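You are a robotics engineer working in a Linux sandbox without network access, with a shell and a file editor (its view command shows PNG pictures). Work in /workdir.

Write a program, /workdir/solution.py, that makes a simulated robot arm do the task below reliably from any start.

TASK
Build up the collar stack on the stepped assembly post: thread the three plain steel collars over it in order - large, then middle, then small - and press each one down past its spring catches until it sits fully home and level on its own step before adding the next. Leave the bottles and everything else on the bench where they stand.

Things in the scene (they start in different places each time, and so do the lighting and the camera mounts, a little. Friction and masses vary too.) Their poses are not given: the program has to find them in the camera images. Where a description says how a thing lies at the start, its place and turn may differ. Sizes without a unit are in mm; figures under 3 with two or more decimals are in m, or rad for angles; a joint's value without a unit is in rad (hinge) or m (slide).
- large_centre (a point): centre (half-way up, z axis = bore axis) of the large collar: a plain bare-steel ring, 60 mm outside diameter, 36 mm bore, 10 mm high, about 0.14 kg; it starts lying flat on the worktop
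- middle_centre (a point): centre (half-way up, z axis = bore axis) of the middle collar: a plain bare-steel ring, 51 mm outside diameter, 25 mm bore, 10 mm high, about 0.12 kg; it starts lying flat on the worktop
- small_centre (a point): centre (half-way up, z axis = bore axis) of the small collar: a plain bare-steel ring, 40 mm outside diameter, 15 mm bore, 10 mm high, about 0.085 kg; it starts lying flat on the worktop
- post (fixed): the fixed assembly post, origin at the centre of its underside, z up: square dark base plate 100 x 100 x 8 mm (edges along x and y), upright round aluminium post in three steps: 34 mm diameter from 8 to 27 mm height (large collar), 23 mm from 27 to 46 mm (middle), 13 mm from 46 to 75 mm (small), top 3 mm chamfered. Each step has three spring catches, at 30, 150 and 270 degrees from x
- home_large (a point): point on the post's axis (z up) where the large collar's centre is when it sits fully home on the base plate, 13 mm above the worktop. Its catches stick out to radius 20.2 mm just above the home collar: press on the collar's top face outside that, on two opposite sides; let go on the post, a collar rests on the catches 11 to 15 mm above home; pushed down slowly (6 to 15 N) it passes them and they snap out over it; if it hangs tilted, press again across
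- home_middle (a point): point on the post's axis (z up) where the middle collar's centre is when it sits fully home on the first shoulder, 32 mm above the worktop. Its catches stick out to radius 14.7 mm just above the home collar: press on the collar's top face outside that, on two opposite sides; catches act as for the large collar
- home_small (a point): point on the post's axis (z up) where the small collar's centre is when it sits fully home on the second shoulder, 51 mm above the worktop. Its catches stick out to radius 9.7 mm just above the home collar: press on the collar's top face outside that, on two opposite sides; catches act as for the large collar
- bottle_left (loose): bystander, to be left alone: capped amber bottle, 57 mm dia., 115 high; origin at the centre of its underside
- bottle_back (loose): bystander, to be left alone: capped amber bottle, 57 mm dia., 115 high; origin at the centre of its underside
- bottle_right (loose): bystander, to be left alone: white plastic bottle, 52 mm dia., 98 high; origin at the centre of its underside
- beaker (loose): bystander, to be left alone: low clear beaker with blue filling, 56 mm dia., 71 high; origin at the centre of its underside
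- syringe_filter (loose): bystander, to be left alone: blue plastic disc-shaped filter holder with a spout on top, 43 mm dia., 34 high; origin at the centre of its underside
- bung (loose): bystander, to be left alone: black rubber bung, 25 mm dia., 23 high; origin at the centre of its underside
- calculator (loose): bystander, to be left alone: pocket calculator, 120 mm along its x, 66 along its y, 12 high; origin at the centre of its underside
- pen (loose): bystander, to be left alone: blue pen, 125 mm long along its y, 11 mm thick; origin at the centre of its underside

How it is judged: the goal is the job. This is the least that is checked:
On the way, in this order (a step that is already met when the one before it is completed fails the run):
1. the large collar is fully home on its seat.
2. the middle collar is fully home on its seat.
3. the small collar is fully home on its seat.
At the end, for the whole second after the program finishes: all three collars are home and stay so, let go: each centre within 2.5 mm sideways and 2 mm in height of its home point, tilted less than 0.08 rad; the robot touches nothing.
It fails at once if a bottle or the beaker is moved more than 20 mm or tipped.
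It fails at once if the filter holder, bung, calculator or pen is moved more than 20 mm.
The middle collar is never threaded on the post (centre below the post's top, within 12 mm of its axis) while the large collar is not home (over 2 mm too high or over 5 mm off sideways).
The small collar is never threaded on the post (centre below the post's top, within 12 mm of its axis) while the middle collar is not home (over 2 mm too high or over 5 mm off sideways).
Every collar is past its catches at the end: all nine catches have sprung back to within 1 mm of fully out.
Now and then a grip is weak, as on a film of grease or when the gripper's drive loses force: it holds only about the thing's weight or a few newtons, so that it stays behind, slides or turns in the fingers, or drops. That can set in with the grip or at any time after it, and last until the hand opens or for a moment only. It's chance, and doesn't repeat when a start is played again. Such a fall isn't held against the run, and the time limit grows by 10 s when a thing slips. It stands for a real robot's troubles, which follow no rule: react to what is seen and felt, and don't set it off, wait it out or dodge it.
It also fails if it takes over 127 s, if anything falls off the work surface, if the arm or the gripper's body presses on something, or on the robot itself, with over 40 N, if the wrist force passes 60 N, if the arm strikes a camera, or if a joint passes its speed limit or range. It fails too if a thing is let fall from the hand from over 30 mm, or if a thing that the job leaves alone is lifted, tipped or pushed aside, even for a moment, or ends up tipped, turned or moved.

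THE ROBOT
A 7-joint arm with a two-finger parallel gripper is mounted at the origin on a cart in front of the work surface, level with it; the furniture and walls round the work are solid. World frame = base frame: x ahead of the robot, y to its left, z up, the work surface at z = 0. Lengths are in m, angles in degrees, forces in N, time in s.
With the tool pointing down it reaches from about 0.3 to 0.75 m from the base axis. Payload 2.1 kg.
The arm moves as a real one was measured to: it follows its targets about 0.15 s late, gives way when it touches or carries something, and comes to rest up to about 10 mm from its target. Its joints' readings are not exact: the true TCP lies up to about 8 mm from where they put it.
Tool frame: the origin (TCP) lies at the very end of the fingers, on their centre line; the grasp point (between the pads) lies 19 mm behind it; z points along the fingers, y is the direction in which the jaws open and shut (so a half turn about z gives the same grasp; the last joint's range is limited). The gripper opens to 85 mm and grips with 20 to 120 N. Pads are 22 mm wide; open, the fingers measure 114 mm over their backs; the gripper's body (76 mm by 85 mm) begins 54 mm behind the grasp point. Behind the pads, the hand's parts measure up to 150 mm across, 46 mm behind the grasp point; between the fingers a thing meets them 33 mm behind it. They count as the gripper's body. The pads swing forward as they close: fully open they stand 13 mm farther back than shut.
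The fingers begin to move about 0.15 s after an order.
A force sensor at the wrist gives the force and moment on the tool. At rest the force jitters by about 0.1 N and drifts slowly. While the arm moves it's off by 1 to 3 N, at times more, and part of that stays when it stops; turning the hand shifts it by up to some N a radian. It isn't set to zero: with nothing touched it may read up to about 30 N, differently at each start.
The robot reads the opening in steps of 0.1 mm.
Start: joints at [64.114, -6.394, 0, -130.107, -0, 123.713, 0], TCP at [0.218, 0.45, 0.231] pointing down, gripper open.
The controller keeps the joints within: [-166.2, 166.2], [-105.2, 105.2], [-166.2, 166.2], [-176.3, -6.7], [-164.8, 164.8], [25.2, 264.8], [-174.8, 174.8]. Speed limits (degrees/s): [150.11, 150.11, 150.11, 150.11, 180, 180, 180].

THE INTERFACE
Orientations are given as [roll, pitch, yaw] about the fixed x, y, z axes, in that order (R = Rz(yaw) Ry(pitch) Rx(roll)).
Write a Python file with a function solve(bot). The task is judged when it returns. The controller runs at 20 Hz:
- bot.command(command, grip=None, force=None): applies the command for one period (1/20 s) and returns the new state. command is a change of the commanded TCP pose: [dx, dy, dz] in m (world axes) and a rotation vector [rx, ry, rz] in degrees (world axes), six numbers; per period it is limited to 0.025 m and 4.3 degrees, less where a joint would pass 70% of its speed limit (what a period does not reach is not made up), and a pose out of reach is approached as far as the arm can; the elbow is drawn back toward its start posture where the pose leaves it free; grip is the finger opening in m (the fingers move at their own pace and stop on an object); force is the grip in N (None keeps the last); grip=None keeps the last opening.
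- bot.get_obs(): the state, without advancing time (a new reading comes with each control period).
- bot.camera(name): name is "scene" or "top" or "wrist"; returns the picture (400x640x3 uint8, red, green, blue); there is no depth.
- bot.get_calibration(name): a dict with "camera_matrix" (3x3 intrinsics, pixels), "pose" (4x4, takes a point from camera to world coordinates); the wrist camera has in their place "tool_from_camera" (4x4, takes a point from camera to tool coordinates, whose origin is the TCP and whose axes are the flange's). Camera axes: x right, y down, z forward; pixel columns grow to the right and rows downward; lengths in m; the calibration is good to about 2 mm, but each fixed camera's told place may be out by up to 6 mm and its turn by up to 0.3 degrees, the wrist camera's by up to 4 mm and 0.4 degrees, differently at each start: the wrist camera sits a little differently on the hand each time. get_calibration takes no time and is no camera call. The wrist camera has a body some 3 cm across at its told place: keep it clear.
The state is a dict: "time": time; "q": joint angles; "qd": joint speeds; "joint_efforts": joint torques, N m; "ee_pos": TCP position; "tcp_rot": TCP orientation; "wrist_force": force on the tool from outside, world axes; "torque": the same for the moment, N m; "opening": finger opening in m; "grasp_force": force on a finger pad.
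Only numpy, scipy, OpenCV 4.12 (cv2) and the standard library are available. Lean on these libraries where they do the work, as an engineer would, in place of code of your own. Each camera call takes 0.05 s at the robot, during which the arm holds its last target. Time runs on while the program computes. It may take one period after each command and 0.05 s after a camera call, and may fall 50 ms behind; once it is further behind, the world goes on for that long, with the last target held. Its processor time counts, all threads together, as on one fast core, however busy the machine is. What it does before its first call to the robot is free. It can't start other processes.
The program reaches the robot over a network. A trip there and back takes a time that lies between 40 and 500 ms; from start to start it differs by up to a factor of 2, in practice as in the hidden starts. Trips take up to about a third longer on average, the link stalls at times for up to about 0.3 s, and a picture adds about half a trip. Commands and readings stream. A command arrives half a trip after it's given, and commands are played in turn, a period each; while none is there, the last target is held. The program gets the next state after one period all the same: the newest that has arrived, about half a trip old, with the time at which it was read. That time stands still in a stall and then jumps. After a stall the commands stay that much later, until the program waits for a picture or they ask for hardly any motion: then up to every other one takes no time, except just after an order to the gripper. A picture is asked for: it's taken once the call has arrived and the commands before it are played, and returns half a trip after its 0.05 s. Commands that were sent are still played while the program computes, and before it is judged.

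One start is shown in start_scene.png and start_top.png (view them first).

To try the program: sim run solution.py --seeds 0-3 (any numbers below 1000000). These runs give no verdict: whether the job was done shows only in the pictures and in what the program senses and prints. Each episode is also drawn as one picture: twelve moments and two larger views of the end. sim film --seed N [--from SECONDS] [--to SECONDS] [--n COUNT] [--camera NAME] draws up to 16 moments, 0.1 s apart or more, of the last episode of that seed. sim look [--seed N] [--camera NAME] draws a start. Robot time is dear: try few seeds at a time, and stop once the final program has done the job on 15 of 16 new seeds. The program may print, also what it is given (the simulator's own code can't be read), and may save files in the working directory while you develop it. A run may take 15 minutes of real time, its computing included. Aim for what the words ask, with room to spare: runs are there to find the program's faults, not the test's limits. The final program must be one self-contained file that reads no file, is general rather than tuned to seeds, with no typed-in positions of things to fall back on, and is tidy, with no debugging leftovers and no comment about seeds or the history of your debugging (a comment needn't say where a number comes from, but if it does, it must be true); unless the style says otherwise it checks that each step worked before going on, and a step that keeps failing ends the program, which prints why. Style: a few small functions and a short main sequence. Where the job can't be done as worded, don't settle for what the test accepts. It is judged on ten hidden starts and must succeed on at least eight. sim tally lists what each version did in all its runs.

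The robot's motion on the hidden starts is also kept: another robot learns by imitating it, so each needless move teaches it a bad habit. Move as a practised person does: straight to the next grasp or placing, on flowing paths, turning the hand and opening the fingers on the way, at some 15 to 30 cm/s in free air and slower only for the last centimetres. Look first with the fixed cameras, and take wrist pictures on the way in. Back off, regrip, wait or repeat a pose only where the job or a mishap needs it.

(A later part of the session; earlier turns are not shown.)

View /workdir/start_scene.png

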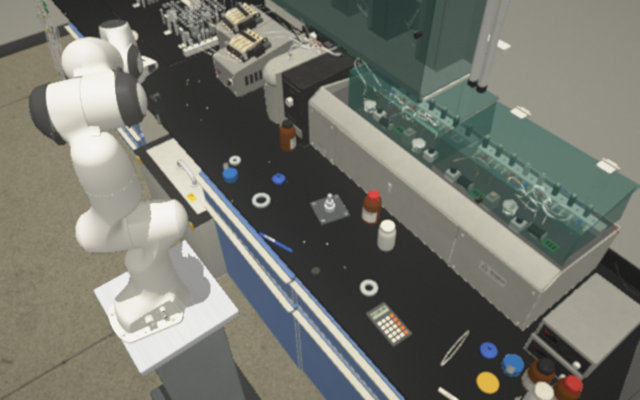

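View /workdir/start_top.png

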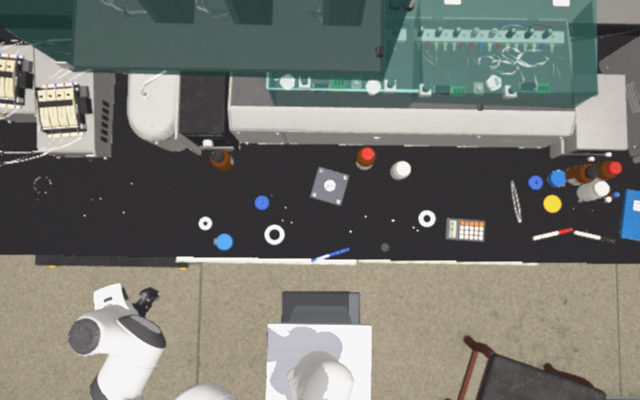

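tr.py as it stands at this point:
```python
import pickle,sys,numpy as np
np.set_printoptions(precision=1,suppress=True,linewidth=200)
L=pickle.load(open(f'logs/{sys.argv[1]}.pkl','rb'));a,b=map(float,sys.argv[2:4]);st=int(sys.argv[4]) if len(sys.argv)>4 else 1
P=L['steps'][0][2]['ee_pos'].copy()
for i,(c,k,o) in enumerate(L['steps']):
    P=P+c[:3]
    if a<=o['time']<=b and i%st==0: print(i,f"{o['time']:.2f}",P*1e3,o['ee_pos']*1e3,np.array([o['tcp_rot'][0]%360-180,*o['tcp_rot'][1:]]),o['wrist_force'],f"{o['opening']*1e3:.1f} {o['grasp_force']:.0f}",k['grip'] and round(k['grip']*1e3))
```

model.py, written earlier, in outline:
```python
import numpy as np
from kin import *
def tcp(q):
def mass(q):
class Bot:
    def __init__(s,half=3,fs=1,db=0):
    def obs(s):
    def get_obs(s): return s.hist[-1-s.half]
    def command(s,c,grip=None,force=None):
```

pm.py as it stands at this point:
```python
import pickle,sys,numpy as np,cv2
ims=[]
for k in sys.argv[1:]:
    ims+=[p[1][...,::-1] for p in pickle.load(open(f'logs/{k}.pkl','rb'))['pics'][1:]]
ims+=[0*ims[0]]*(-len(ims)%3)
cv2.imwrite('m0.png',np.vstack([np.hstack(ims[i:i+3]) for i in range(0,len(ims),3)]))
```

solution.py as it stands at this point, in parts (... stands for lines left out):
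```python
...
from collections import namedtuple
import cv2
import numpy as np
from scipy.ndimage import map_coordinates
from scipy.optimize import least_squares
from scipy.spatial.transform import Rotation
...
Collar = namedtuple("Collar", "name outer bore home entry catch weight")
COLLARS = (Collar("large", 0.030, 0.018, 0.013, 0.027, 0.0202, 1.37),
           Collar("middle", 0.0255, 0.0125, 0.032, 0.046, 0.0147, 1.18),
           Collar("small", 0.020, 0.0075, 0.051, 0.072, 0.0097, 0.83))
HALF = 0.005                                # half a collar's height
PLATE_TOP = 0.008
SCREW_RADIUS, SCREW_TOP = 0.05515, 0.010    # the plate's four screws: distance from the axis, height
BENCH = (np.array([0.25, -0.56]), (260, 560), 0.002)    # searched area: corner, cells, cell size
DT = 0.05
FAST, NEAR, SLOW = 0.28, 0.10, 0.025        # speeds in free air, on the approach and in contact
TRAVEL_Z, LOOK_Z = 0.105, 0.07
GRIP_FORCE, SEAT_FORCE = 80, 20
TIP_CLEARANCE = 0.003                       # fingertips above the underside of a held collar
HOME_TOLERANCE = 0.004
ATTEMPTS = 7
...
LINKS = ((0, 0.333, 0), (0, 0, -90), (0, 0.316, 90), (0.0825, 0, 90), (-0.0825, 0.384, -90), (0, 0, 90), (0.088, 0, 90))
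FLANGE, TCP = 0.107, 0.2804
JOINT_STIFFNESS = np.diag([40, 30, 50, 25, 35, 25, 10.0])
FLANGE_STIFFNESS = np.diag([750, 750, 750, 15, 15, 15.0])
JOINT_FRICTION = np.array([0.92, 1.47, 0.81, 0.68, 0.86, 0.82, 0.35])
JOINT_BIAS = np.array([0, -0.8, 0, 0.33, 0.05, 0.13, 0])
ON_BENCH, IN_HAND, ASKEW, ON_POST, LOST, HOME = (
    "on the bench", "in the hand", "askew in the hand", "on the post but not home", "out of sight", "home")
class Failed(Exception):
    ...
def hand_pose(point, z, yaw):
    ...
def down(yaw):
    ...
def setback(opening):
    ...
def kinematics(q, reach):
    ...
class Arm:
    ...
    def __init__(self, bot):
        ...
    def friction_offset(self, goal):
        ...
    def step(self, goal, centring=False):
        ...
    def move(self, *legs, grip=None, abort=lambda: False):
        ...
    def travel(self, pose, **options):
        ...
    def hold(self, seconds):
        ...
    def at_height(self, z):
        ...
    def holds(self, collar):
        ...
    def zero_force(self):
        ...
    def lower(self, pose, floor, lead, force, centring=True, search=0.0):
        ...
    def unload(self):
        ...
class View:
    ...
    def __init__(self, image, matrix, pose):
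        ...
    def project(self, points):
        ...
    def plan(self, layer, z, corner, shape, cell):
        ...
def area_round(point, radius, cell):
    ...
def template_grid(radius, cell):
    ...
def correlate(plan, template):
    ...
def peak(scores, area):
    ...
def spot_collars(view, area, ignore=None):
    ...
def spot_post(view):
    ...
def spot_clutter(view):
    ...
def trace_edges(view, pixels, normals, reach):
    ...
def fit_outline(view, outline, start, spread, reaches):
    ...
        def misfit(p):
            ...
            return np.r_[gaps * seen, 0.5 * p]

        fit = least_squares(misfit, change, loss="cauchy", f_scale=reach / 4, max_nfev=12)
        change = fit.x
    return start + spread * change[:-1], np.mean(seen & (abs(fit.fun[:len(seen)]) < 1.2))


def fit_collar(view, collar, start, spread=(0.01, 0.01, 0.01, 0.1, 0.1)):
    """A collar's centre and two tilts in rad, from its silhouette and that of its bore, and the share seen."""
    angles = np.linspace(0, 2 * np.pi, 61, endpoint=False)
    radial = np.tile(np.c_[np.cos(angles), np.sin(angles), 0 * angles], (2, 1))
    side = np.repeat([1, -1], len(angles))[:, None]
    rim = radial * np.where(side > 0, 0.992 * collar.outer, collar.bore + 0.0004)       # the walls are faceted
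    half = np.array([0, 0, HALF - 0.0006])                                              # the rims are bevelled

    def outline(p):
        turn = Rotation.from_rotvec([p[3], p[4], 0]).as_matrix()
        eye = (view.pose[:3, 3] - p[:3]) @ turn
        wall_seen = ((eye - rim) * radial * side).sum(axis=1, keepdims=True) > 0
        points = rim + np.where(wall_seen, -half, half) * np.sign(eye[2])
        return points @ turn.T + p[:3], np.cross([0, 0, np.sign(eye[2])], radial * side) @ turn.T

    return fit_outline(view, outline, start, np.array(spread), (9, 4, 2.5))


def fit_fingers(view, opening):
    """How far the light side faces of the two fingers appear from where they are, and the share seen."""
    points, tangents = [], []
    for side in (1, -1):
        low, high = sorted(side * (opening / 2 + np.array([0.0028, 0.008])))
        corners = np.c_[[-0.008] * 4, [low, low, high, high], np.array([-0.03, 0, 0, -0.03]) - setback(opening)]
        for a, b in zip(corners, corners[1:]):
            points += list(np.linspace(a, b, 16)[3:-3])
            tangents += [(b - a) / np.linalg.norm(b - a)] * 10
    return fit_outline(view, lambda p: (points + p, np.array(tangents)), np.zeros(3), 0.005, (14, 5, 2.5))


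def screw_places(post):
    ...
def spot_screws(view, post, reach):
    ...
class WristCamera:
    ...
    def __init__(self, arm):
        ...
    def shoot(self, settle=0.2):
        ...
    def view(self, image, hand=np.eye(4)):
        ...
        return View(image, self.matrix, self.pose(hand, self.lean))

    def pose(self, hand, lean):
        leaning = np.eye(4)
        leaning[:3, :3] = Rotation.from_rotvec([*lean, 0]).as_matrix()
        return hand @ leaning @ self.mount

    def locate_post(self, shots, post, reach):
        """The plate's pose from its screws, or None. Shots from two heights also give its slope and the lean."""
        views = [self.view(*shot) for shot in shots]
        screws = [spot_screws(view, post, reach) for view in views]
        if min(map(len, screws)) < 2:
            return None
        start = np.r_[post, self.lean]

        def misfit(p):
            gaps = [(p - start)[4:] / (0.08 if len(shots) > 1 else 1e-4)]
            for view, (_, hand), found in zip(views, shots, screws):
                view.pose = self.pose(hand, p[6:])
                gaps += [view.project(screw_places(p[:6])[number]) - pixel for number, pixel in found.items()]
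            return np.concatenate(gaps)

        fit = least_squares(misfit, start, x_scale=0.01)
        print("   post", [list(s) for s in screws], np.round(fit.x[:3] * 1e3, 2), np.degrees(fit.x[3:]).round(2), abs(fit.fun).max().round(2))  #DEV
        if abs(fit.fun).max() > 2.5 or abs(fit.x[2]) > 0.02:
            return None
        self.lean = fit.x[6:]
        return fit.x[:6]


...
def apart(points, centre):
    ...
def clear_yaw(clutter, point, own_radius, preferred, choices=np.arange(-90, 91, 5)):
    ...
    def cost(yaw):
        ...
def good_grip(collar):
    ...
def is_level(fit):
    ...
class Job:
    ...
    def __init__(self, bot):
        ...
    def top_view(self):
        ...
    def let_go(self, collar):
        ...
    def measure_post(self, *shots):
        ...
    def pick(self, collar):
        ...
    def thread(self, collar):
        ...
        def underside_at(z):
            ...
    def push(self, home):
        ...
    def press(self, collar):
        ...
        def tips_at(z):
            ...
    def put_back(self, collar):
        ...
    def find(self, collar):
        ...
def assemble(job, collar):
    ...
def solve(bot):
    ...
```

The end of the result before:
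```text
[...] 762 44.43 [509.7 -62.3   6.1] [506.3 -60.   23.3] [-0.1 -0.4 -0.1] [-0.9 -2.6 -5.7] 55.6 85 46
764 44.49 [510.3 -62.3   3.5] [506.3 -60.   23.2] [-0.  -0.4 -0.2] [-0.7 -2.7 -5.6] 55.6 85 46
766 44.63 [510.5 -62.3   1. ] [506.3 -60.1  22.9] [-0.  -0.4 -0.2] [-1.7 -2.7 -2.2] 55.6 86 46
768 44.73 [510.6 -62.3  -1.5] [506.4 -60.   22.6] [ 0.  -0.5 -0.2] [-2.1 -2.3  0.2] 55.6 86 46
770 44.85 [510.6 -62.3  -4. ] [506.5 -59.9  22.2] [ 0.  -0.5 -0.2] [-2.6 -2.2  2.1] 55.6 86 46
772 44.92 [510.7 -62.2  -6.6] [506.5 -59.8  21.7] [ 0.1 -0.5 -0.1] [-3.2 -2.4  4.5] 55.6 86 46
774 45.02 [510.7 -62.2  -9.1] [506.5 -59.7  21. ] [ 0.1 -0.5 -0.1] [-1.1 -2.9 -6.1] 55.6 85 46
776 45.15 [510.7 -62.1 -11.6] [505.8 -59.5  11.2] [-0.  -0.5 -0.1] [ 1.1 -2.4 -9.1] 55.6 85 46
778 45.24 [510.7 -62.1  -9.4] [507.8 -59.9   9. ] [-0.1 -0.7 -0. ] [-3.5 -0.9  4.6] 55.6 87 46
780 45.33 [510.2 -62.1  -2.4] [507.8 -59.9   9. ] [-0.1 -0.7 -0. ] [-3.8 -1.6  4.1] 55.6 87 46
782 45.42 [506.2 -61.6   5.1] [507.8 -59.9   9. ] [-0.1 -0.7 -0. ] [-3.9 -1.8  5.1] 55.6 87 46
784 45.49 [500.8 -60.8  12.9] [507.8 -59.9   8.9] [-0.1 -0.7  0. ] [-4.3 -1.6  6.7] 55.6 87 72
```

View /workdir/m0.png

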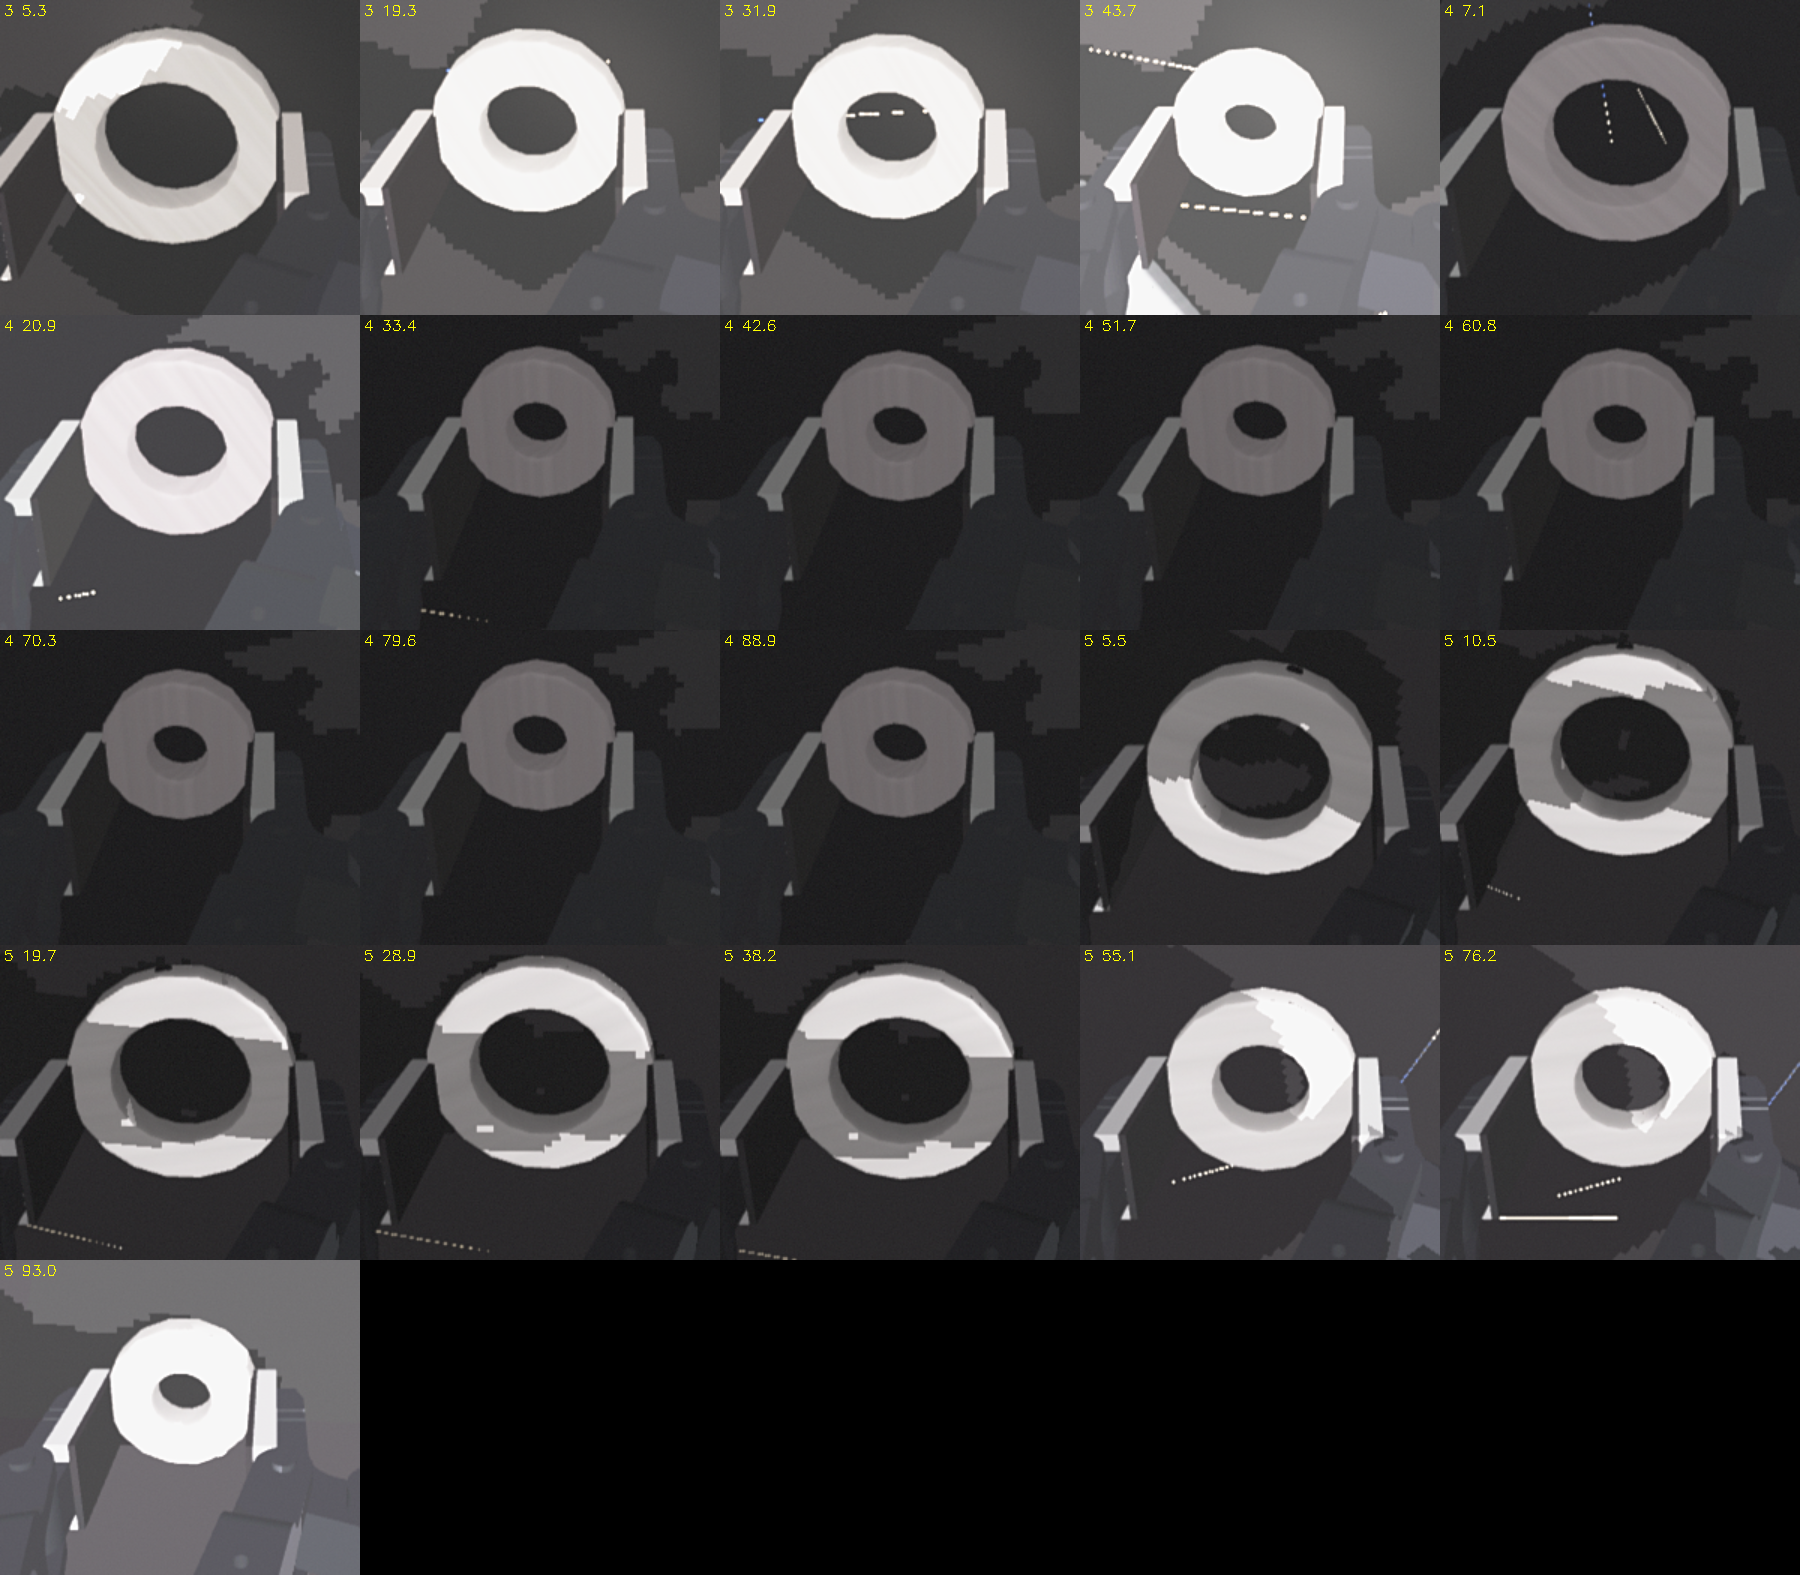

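```bash
cd /workdir; python3 - <<'E'
s=open('solution.py').read()
a=s.index('def fit_collar(');b=s.index('def fit_fingers(')
s=s[:a]+'''def fit_collar(view, collar, start, spread, gripped):
    """Fit a collar's silhouette in the tool frame; returns its centre and two tilts in rad, and the share seen."""
    angles = np.linspace(0, 2 * np.pi, 61, endpoint=False)
    circle = np.c_[np.cos(angles), np.sin(angles), 0 * angles]
    outside = circle[abs(collar.outer * circle[:, 0] + start[0]) > 0.011] if gripped else circle    # pads hide the rest
    rim = np.r_[outside * (collar.outer - 0.00075), circle * (collar.bore + 0.00015)]      # its walls look faceted
    facing, half = np.r_[outside, -circle], np.array([0, 0, HALF - 0.0006])                # and its rims bevelled

    def outline(p):
        turn = Rotation.from_rotvec([p[3], p[4], 0]).as_matrix()
        eye = (view.pose[:3, 3] - p[:3]) @ turn
        wall_seen = ((eye - rim) * facing).sum(axis=1, keepdims=True) > 0
        return (rim + np.where(wall_seen, half, -half)) @ turn.T + p[:3], np.cross(facing, [0, 0, 1]) @ turn.T

    return fit_outline(view, outline, start, np.array(spread), (9, 4, 2.5))


'''+s[b:]
s=s.replace('''    def locate_post(''','''    def locate_collar(self, shot, collar, near, tilts=None):
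        """Fit the collar lying near a point of the bench. Its tilts are given when it is between the pads."""
        image, hand = shot
        _, rough = spot_collars(self.view(image, hand), area_round(near, 0.07, 0.001))[collar]
        start = (rough - hand[:3, 3]) @ hand[:3, :3]
        if tilts is not None:
            return fit_collar(self.view(image), collar, np.r_[start, tilts], (0.01, 0.01, 0.01, 0, 0), True)
        level, _ = fit_collar(self.view(image), collar, np.r_[start, 0, 0], (0.01, 0.01, 0.01, 0, 0), False)
        return fit_collar(self.view(image), collar, level, (0.01, 0.01, 0.01, 0.1, 0.1), False)

    def locate_post(''')
open('solution.py','w').write(s)
E
cat > rep.py <<'E'
import pickle,sys,types
exec(open(sys.argv[1]).read())
np.set_printoptions(precision=1,suppress=True,linewidth=200,floatmode='fixed',sign=' ')
for k in sys.argv[2:]:
    L=pickle.load(open(f'logs/{k}.pkl','rb'));cur=[None]
    bot=types.SimpleNamespace(get_calibration=lambda n:L['cal'][n],camera=lambda n:cur[0][1],get_obs=lambda:cur[0][2])
    cam=WristCamera(types.SimpleNamespace(bot=bot,hold=lambda s:0,load=0));P=[p for p in L['pics'] if p[0]=='wrist']
    for i,p in enumerate(P[:-2]):
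        if p[2]['grasp_force']<1 and P[i+1][2]['grasp_force']>5 and P[i+1][2]['ee_pos'][2]<.03:
            c=min(COLLARS,key=lambda c:abs(2*c.outer+.018-p[2]['opening']))
            cur[0]=p;s1=cam.shoot();f1,q1=cam.locate_collar(s1,c,p[2]['ee_pos']);w1=s1[1]@np.r_[f1[:3],1]
            cur[0]=P[i+1];s2=cam.shoot();f2,q2=cam.locate_collar(s2,c,w1,f1[3:]);w2=s2[1]@np.r_[f2[:3],1]
            f3,q3=fit_collar(cam.view(s2[0]),c,f2,(.01,.01,.01,.1,.1),True)
            out=f'{k} {p[2]["time"]:5.1f} {c.name:6} lookz {w1[2]*1e3:4.1f} tilt {np.degrees(f1[3:])} {q1:.2f} | d {(w2-w1)[:3]*1e3} held {(f2-good_grip(c))[:3]*1e3} {q2:.2f} free {(f3-f2)[:3]*1e3} {np.degrees(f3[3:])}'
            if P[i+2][2]['grasp_force']>5:
                f4,q4=fit_collar(cam.view(P[i+2][1]),c,f2,(0,0,.004,0,.1),True);out+=f' | hover {(f4-f2)[2]*1e3:.1f} {np.degrees(f4-f2)[4]:.1f} {q4:.2f}'
            print(out)
E
OMP_NUM_THREADS=1 python3 rep.py solution.py 2 3 4 5; python3 - <<'E'
import pickle,cv2,numpy as np
P=pickle.load(open('/workdir/logs/3.pkl','rb'))['pics']
cv2.imwrite('/workdir/m0.png',np.hstack([cv2.resize(p[1][150:400,120:400,::-1],None,fx=2,fy=2) for p in P if 19<p[2]['time']<23 or 34<p[2]['time']<35]))
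E
```

View /workdir/m0.png

```text
2   3.2 large  lookz 10.1 tilt [-1.1  1.0] 1.00 | d [-0.9 -0.3 -1.2] held [-2.1 -0.6 -0.3] 0.97 free [-0.3 -0.0 -0.5] [-0.5  0.7] | hover -0.0 0.1 0.71
2  17.0 middle lookz 11.6 tilt [-0.3  2.3] 0.98 | d [-1.4  2.1 -1.5] held [-3.6 -0.4 -1.5] 0.93 free [-0.4 -0.1 -0.8] [-0.3  1.5] | hover -0.1 -0.1 0.61
2  29.9 small  lookz 10.8 tilt [-1.6  2.8] 0.99 | d [ 2.2 -2.1 -2.6] held [-4.3 -0.3 -0.8] 0.91 free [-1.2 -0.4 -2.2] [-0.7  0.5] | hover -3.1 -13.3 0.55
3   2.9 large  lookz 11.1 tilt [-1.0  1.3] 1.00 | d [ 0.1 -0.2 -1.2] held [-2.3 -0.8 -0.7] 0.97 free [-0.2 -0.0 -0.4] [-0.5  1.0] | hover -0.0 0.0 0.75
3  16.8 middle lookz 13.3 tilt [-1.3  1.1] 0.99 | d [-3.5  1.3 -3.4] held [-5.6 -0.7  0.3] 0.94 free [-0.2 -0.1 -0.4] [-1.1  0.8] | hover -4.3 -12.4 0.55
3  29.6 middle lookz 10.9 tilt [-1.4  1.4] 1.00 | d [-2.9  0.5 -1.5] held [-4.7 -0.7 -1.4] 0.94 free [-0.4 -0.1 -0.7] [-0.7  0.8] | hover -4.3 -12.5 0.55
3  41.3 small  lookz  7.4 tilt [-1.5  2.0] 0.98 | d [ 0.3 -4.9  1.4] held [-5.9 -0.6 -2.2] 0.90 free [-0.6 -0.2 -1.1] [-0.5  1.0] | hover 0.3 0.5 0.52
4   4.8 large  lookz  9.9 tilt [-1.1  0.5] 0.99 | d [ 1.5 -0.8 -0.3] held [-2.2 -0.7 -1.5] 0.96 free [-0.2 -0.0 -0.4] [-0.9  0.2] | hover 0.6 -0.5 0.82
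4  18.6 middle lookz 11.2 tilt [-0.3  1.9] 1.00 | d [-1.4  0.1 -1.3] held [-3.4 -0.5 -1.3] 0.95 free [-0.3 -0.1 -0.6] [-0.1  1.3] | hover 0.1 0.1 0.83
4  31.1 small  lookz 10.8 tilt [-0.9  1.9] 0.97 | d [-4.8  1.4 -2.0] held [-9.1 -0.6 -2.3] 0.92 free [-0.1 -0.0 -0.2] [-0.9  2.4]
4  40.4 small  lookz  7.1 tilt [-1.0  2.8] 1.00 | d [-2.3 -0.5  0.5] held [-7.5 -0.4 -1.6] 0.90 free [-0.8 -0.3 -1.6] [-0.8  1.0]
4  49.5 small  lookz 10.1 tilt [-1.0  2.7] 1.00 | d [-5.4  0.3 -2.1] held [-9.2 -0.5 -1.9] 0.93 free [-0.3 -0.1 -0.7] [-0.9  2.3]
4  58.5 small  lookz 11.0 tilt [-1.0  2.5] 1.00 | d [-4.1  1.0 -2.7] held [-8.2 -0.5 -2.0] 0.92 free [-0.4 -0.1 -0.7] [-0.8  1.7]
4  68.0 small  lookz  9.7 tilt [-1.3  2.6] 0.99 | d [-1.9  0.8 -2.0] held [-6.5 -0.4 -1.7] 0.90 free [-0.6 -0.2 -1.2] [-0.7  1.4]
4  77.3 small  lookz 11.0 tilt [-0.8  2.3] 1.00 | d [-5.3  1.1 -2.5] held [-9.5 -0.5 -2.3] 0.92 free [-0.4 -0.2 -0.8] [-0.8  2.0]
5   3.1 large  lookz  9.9 tilt [-0.4  0.8] 0.99 | d [-2.5 -0.7 -0.7] held [-3.0 -0.9 -1.4] 0.97 free [ 0.0  0.0  0.0] [-0.5  0.9]
5   8.2 large  lookz 12.2 tilt [-0.1  0.9] 0.99 | d [-5.3 -1.1 -3.3] held [-6.6 -0.8  1.8] 0.95 free [-0.0 -0.0 -0.0] [-0.0  0.9]
5  17.4 large  lookz 11.1 tilt [-0.3  1.2] 0.99 | d [-3.6 -0.0 -2.6] held [-5.2 -0.9  0.6] 0.96 free [-0.1 -0.0 -0.2] [ 0.2  0.9]
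5  26.6 large  lookz 12.0 tilt [-0.1  0.8] 1.00 | d [-5.0 -0.8 -3.4] held [-7.3 -0.6  1.7] 0.97 free [-0.0  0.0 -0.0] [ 0.1  0.9]
5  35.7 large  lookz  9.8 tilt [-0.2  1.1] 0.98 | d [-4.4 -1.3 -1.3] held [-6.0 -0.9 -0.8] 0.96 free [-0.1 -0.0 -0.3] [ 0.3  0.9] | hover -0.2 -0.1 0.80
5  52.8 middle lookz 10.6 tilt [ 0.4  0.8] 0.99 | d [-1.1  1.8 -0.7] held [-3.7 -0.8 -2.3] 0.96 free [ 0.1  0.0  0.3] [ 0.3  1.1] | hover -0.0 0.4 0.78
5  74.0 middle lookz 12.7 tilt [ 0.2  0.9] 1.00 | d [-4.4  0.3 -3.1] held [-2.7 -0.8  0.4] 0.96 free [-0.0 -0.0 -0.0] [ 0.4  1.0] | hover -0.1 0.3 0.76
5  90.8 small  lookz 13.3 tilt [ 0.9  2.7] 0.98 | d [-1.2 -3.4 -2.7] held [-3.8 -0.7 -1.8] 0.91 free [-0.7 -0.2 -1.2] [-0.1  1.4] | hover -0.0 -0.0 0.72
```

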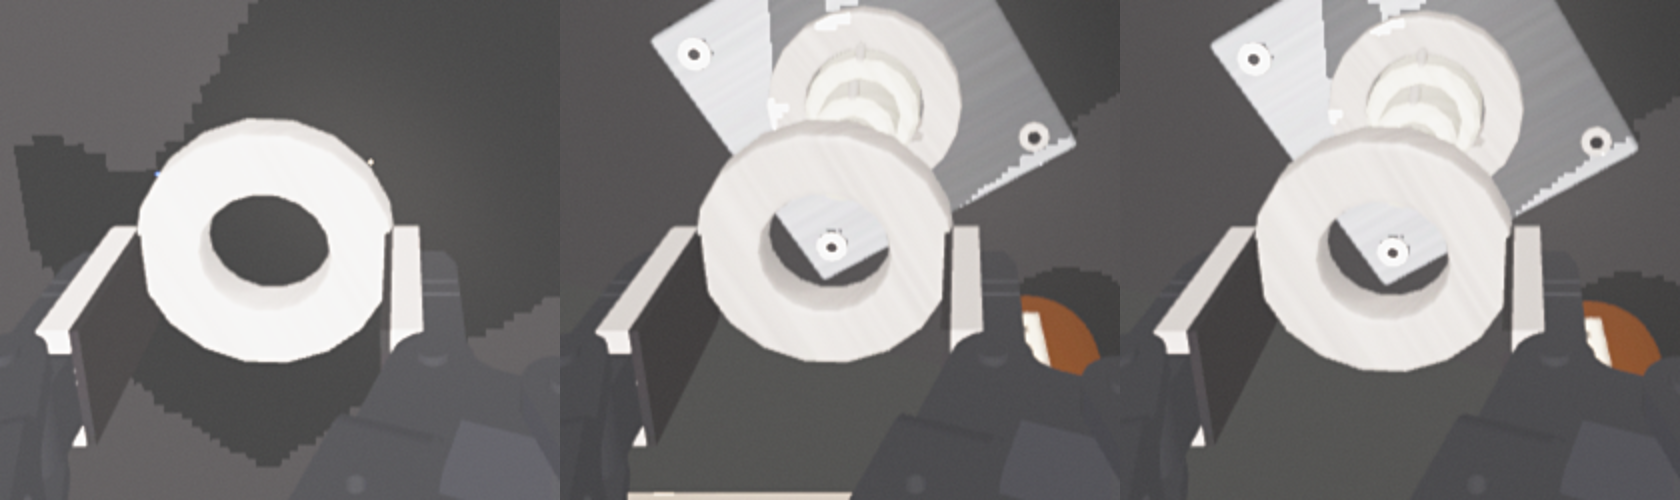

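```bash
cd /workdir; python3 tr.py 4 30.2 31.5; python3 tr.py 4 39.6 40.8;python3 tr.py 3 33.8 35.0; cat > ctl2.py <<'E'
import sys
from solution import *
from model import Bot
def trial(k,settle,freeze,tail,v):
    r=np.random.default_rng(k);b=Bot(half=int(r.integers(2,5)),fs=r.uniform(.92,1.08,7),db=r.normal(0,.05,7));a=Arm(b)
    c=np.array([r.uniform(.4,.55),r.choice([.4,.2,-.27]),0,r.uniform(-30,30)]);p=np.array([r.uniform(.47,.59),r.uniform(-.1,.1),0,0]);Z=np.array([0,0,1.,0])
    def travel(pose):
        top=hand_pose(pose,TRAVEL_Z,pose[3]);up=a.at_height(max(a.goal[2],TRAVEL_Z))
        if top[2]-pose[2]>tail: a.move((up,.2),(top,FAST),(pose+tail*Z,.14),(pose,v))
        else:
            d=top-up;a.move((up,.2),(top-d*tail/np.linalg.norm(d[:3]),FAST),(pose,v))
    def shoot():
        for i in range(settle):
            if freeze: a.obs=b.command(np.zeros(6))
            else: a.step(a.goal)
        b.camera('');a.obs=b.get_obs();return np.linalg.norm(b.shot['ee_pos']-a.obs['ee_pos'])*1e3,np.linalg.norm(a.goal[:3]-a.obs['ee_pos'])*1e3
    travel(c+.07*Z);e0=shoot();a.move((c,.1));a.hold(.5);t=b.t
    travel(p+.1*Z);e1=shoot();t=b.t-t;a.move((p+.05*Z,.1));e2=shoot();travel(c+.07*Z);e3=shoot()
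    return np.r_[e0,e1,e2,e3,t]
if __name__=='__main__':
    from multiprocessing import Pool
    np.set_printoptions(precision=2,suppress=True,linewidth=200)
    with Pool(4) as P:
      for cfg in eval(sys.argv[1]):
        E=np.array(P.starmap(trial,[(k,*cfg) for k in range(12)]));print(cfg,E.mean(0),abs(E).max(0))
E
OMP_NUM_THREADS=1 python3 ctl2.py "[(4,0,.001,.14),(4,1,.001,.14),(8,1,.001,.14),(11,1,.001,.14),(4,1,.02,.08),(7,1,.02,.08),(4,1,.015,.045),(6,1,.015,.045),(4,0,.015,.045),(7,1,.01,.05)]"
```

```text
528 30.22 [403.7 154.5  75. ] [428.1 126.2 102.8] [-0.4  0.7  0.9] [ 2.8 -0.4  0.7] 58.0 0 58
529 30.27 [405.1 153.4  71.5] [420.1 135.1 102.1] [-0.4  0.6  0.9] [2.1 0.7 1. ] 58.0 0 58
530 30.32 [406.1 152.2  69.6] [413.1 142.5 100.8] [-0.4  0.5  0.9] [ 2.4 -0.4  0.5] 58.0 0 58
531 30.32 [406.7 151.4  68.6] [412.  143.5 100.4] [-0.3  0.5  0.9] [2.4 0.2 0.2] 58.0 0 58
532 30.38 [407.1 151.   68.1] [406.6 148.3  98. ] [-0.3  0.3  0.8] [2.7 0.2 1.2] 58.0 0 58
533 30.47 [407.3 150.7  67.9] [400.1 151.7  92.1] [-0.3  0.1  0.6] [ 3.2 -0.5  0. ] 58.0 0 58
534 30.52 [407.4 150.5  67.8] [398.1 151.3  88.8] [-0.2 -0.   0.4] [ 3.1 -0.3 -0.3] 58.0 0 58
535 30.57 [408.5 150.9  67.8] [397.1 150.9  85.5] [-0.1 -0.1  0.3] [ 3.3 -1.   0.2] 58.0 0 58
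536 30.60 [409.2 151.1  67.8] [396.9 150.7  83.3] [-0.  -0.2  0.3] [ 2.9 -1.2  0.5] 58.0 0 58
537 31.09 [405.5 150.   71. ] [404.  149.6  69.7] [ 0.2 -0.3  0. ] [ 3.8 -0.5  0.2] 58.0 0 58
538 31.14 [403.7 149.5  72. ] [404.4 149.9  70. ] [ 0.2 -0.4  0. ] [ 3.7 -0.5  0.3] 58.0 0 58
539 31.22 [403.9 149.7  69.8] [404.4 150.2  70. ] [ 0.2 -0.4  0. ] [ 3.4 -0.4  0.2] 58.0 0 58
540 31.27 [405.7 150.2  67.1] [404.4 150.2  70. ] [ 0.2 -0.4  0. ] [ 3.6 -0.5  0.1] 58.0 0 58
541 31.34 [408.7 151.5  63.5] [404.3 150.2  70. ] [ 0.2 -0.4  0. ] [ 3.6 -0.6  0. ] 58.0 0 58
542 31.39 [411.3 152.7  59.1] [404.4 150.1  70. ] [ 0.2 -0.4  0. ] [ 3.5 -0.6  0.1] 58.0 0 58
543 31.44 [413.6 153.9  54. ] [404.4 150.1  70. ] [ 0.2 -0.4  0. ] [ 3.7 -0.6  0.1] 58.0 0 58
544 31.47 [415.8 155.1  48.3] [404.4 150.1  70. ] [ 0.2 -0.4  0. ] [ 3.6 -0.6 -0. ] 58.0 0 58
545 31.48 [417.8 156.2  42.2] [404.4 150.1  69.9] [ 0.2 -0.4  0. ] [ 3.6 -0.6  0.1] 58.0 0 58
698 39.64 [405.  152.9  69.3] [406.1 149.3 100.5] [ 0.  -0.5 -0. ] [3.6 0.1 1.7] 58.0 0 58
699 39.66 [405.6 152.9  68.6] [405.7 149.2 100.9] [ 0.  -0.5 -0. ] [ 3.6 -0.2  1.6] 58.0 0 58
700 39.71 [406.1 152.7  68.2] [403.8 148.8 100.3] [-0.  -0.4 -0. ] [ 3.6 -0.3  1.2] 58.0 0 58
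701 39.77 [406.5 152.3  68. ] [400.1 147.6  97.1] [-0.1  0.1 -0. ] [ 3.2 -0.5  0.8] 58.0 0 58
702 40.41 [405.4 151.1  68.9] [401.  148.7  69. ] [ 0. -0.  0.] [ 3.4 -0.6  0.3] 58.0 0 58
703 40.43 [405.  150.5  68.6] [401.1 148.7  69.1] [ 0.1 -0.   0. ] [ 3.5 -0.5  0. ] 58.0 0 58
704 40.48 [405.3 150.3  67.5] [401.4 148.8  69.2] [ 0.1 -0.1  0. ] [ 3.6 -0.6  0.1] 58.0 0 58
705 40.56 [407.1 150.9  65.2] [401.6 148.9  69.3] [ 0.1 -0.1  0. ] [ 3.4 -0.7  0.3] 58.0 0 58
706 40.61 [408.  151.2  62. ] [401.6 149.   69.4] [ 0.1 -0.1  0. ] [ 3.4 -0.7  0.2] 58.0 0 58
707 40.61 [408.1 151.2  57.7] [401.6 149.   69.4] [ 0.1 -0.1  0. ] [ 3.4 -0.7  0.2] 58.0 0 58
708 40.65 [407.6 151.1  52.3] [401.6 148.9  69.3] [ 0.1 -0.1  0. ] [ 3.4 -0.6  0.3] 58.0 0 58
709 40.70 [406.8 151.   46.2] [401.6 148.9  69.3] [ 0.1 -0.1  0. ] [ 3.4 -0.7  0.2] 58.0 0 58
572 33.80 [577.3  49.7 105. ] [536.  -52.7 110.2] [ 0.2 -0.5  0.8] [-0.4 -7.2 -4.8] 47.3 82 37
573 33.85 [577.9  51.4 104.9] [540.7 -40.3 109.7] [ 0.3 -0.5  0.7] [ 0.4 -7.  -3.7] 47.3 82 37
574 33.98 [578.2  52.1 104.8] [552.3  -8.4 107.5] [ 0.3 -0.4  0.7] [-0.1 -8.  -5.5] 47.3 82 37
575 34.02 [578.2  51.9 104.7] [556.    2.3 106.9] [ 0.4 -0.4  0.8] [-0.3 -7.9 -5. ] 47.3 82 37
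576 34.07 [578.3  51.2 104.7] [560.2  14.8 106.4] [ 0.4 -0.4  0.7] [-0.  -7.6 -4.9] 47.3 82 37
577 34.12 [578.4  50.7 104.7] [564.1  26.5 106.1] [ 0.4 -0.4  0.7] [-0.8 -6.3 -5.2] 47.3 82 37
578 34.17 [578.4  50.4 104.7] [567.5  37.  105.8] [ 0.4 -0.4  0.7] [-0.2 -6.5 -5.2] 47.3 82 37
579 34.22 [578.4  50.2 104.7] [570.4  45.5 105.6] [ 0.4 -0.3  0.7] [-0.7 -6.3 -5. ] 47.3 82 37
580 34.27 [578.4  50.2 104.7] [572.8  51.8 105.3] [ 0.3 -0.3  0.6] [-0.7 -5.7 -4.5] 47.3 82 37
581 34.77 [577.7  51.  105.1] [577.4  52.3 103.3] [ 0.  0. -0.] [-0.5 -7.2 -4.6] 47.3 82 37
582 34.83 [577.7  51.5 103.7] [577.4  52.7 103.3] [0. 0. 0.] [-0.5 -7.  -4.7] 47.3 82 37
583 34.92 [579.   52.   99.7] [577.3  53.2 103.2] [0.  0.  0.1] [-0.4 -7.  -4.5] 47.3 82 37
584 34.95 [579.8  52.2  95.7] [577.3  53.3 103.3] [0.  0.  0.1] [-0.4 -7.  -4.5] 47.3 82 37
585 34.95 [580.3  52.4  91.5] [577.3  53.3 103.3] [0.  0.  0.1] [-0.4 -7.  -4.5] 47.3 82 37
586 35.00 [580.6  52.4  86.8] [577.3  53.2 103.3] [0.  0.  0.1] [-0.4 -7.1 -4.4] 47.3 82 37
(4, 0, 0.001, 0.14) [0.35 2.85 0.69 1.55 0.11 1.17 0.17 2.32 2.95] [0.99 3.93 1.56 3.28 0.41 1.62 0.83 2.98 3.55]
(4, 1, 0.001, 0.14) [0.39 2.79 0.41 2.17 0.05 1.43 0.04 2.4  2.95] [0.6  3.45 0.95 4.12 0.12 2.17 0.38 3.12 3.55]
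(8, 1, 0.001, 0.14) [0.14 3.38 0.22 2.06 0.03 1.6  0.04 2.39 3.15] [0.24 4.61 0.52 4.15 0.06 2.39 0.1  3.15 3.75]
(11, 1, 0.001, 0.14) [0.09 3.82 0.1  2.   0.03 1.66 0.03 2.41 3.3 ] [0.21 5.57 0.19 4.18 0.07 2.7  0.11 3.28 3.9 ]
(4, 1, 0.02, 0.08) [0.1  1.37 0.07 0.79 0.03 1.42 0.01 1.31 3.09] [0.18 1.95 0.18 1.38 0.1  2.13 0.04 1.84 3.65]
(7, 1, 0.02, 0.08) [0.06 1.7  0.05 0.8  0.03 1.5  0.01 1.34 3.24] [0.14 2.53 0.15 1.26 0.06 2.15 0.08 2.07 3.8 ]
(4, 1, 0.015, 0.045) [0.04 0.96 0.03 0.73 0.03 1.36 0.08 0.96 3.2 ] [0.1  1.53 0.07 1.71 0.09 1.96 0.33 1.43 3.8 ]
(6, 1, 0.015, 0.045) [0.05 1.14 0.04 0.76 0.02 1.38 0.03 1.   3.3 ] [0.1  1.9  0.14 1.76 0.05 1.99 0.1  1.61 3.9 ]
(4, 0, 0.015, 0.045) [0.22 1.08 0.12 0.65 0.14 1.11 0.19 1.   3.2 ] [0.6  2.3  0.33 1.13 0.54 1.64 0.42 1.5  3.8 ]
(7, 1, 0.01, 0.05) [0.06 2.01 0.13 1.1  0.03 1.56 0.02 1.52 3.22] [0.14 3.39 0.27 1.67 0.06 2.21 0.08 2.14 3.8 ]
```

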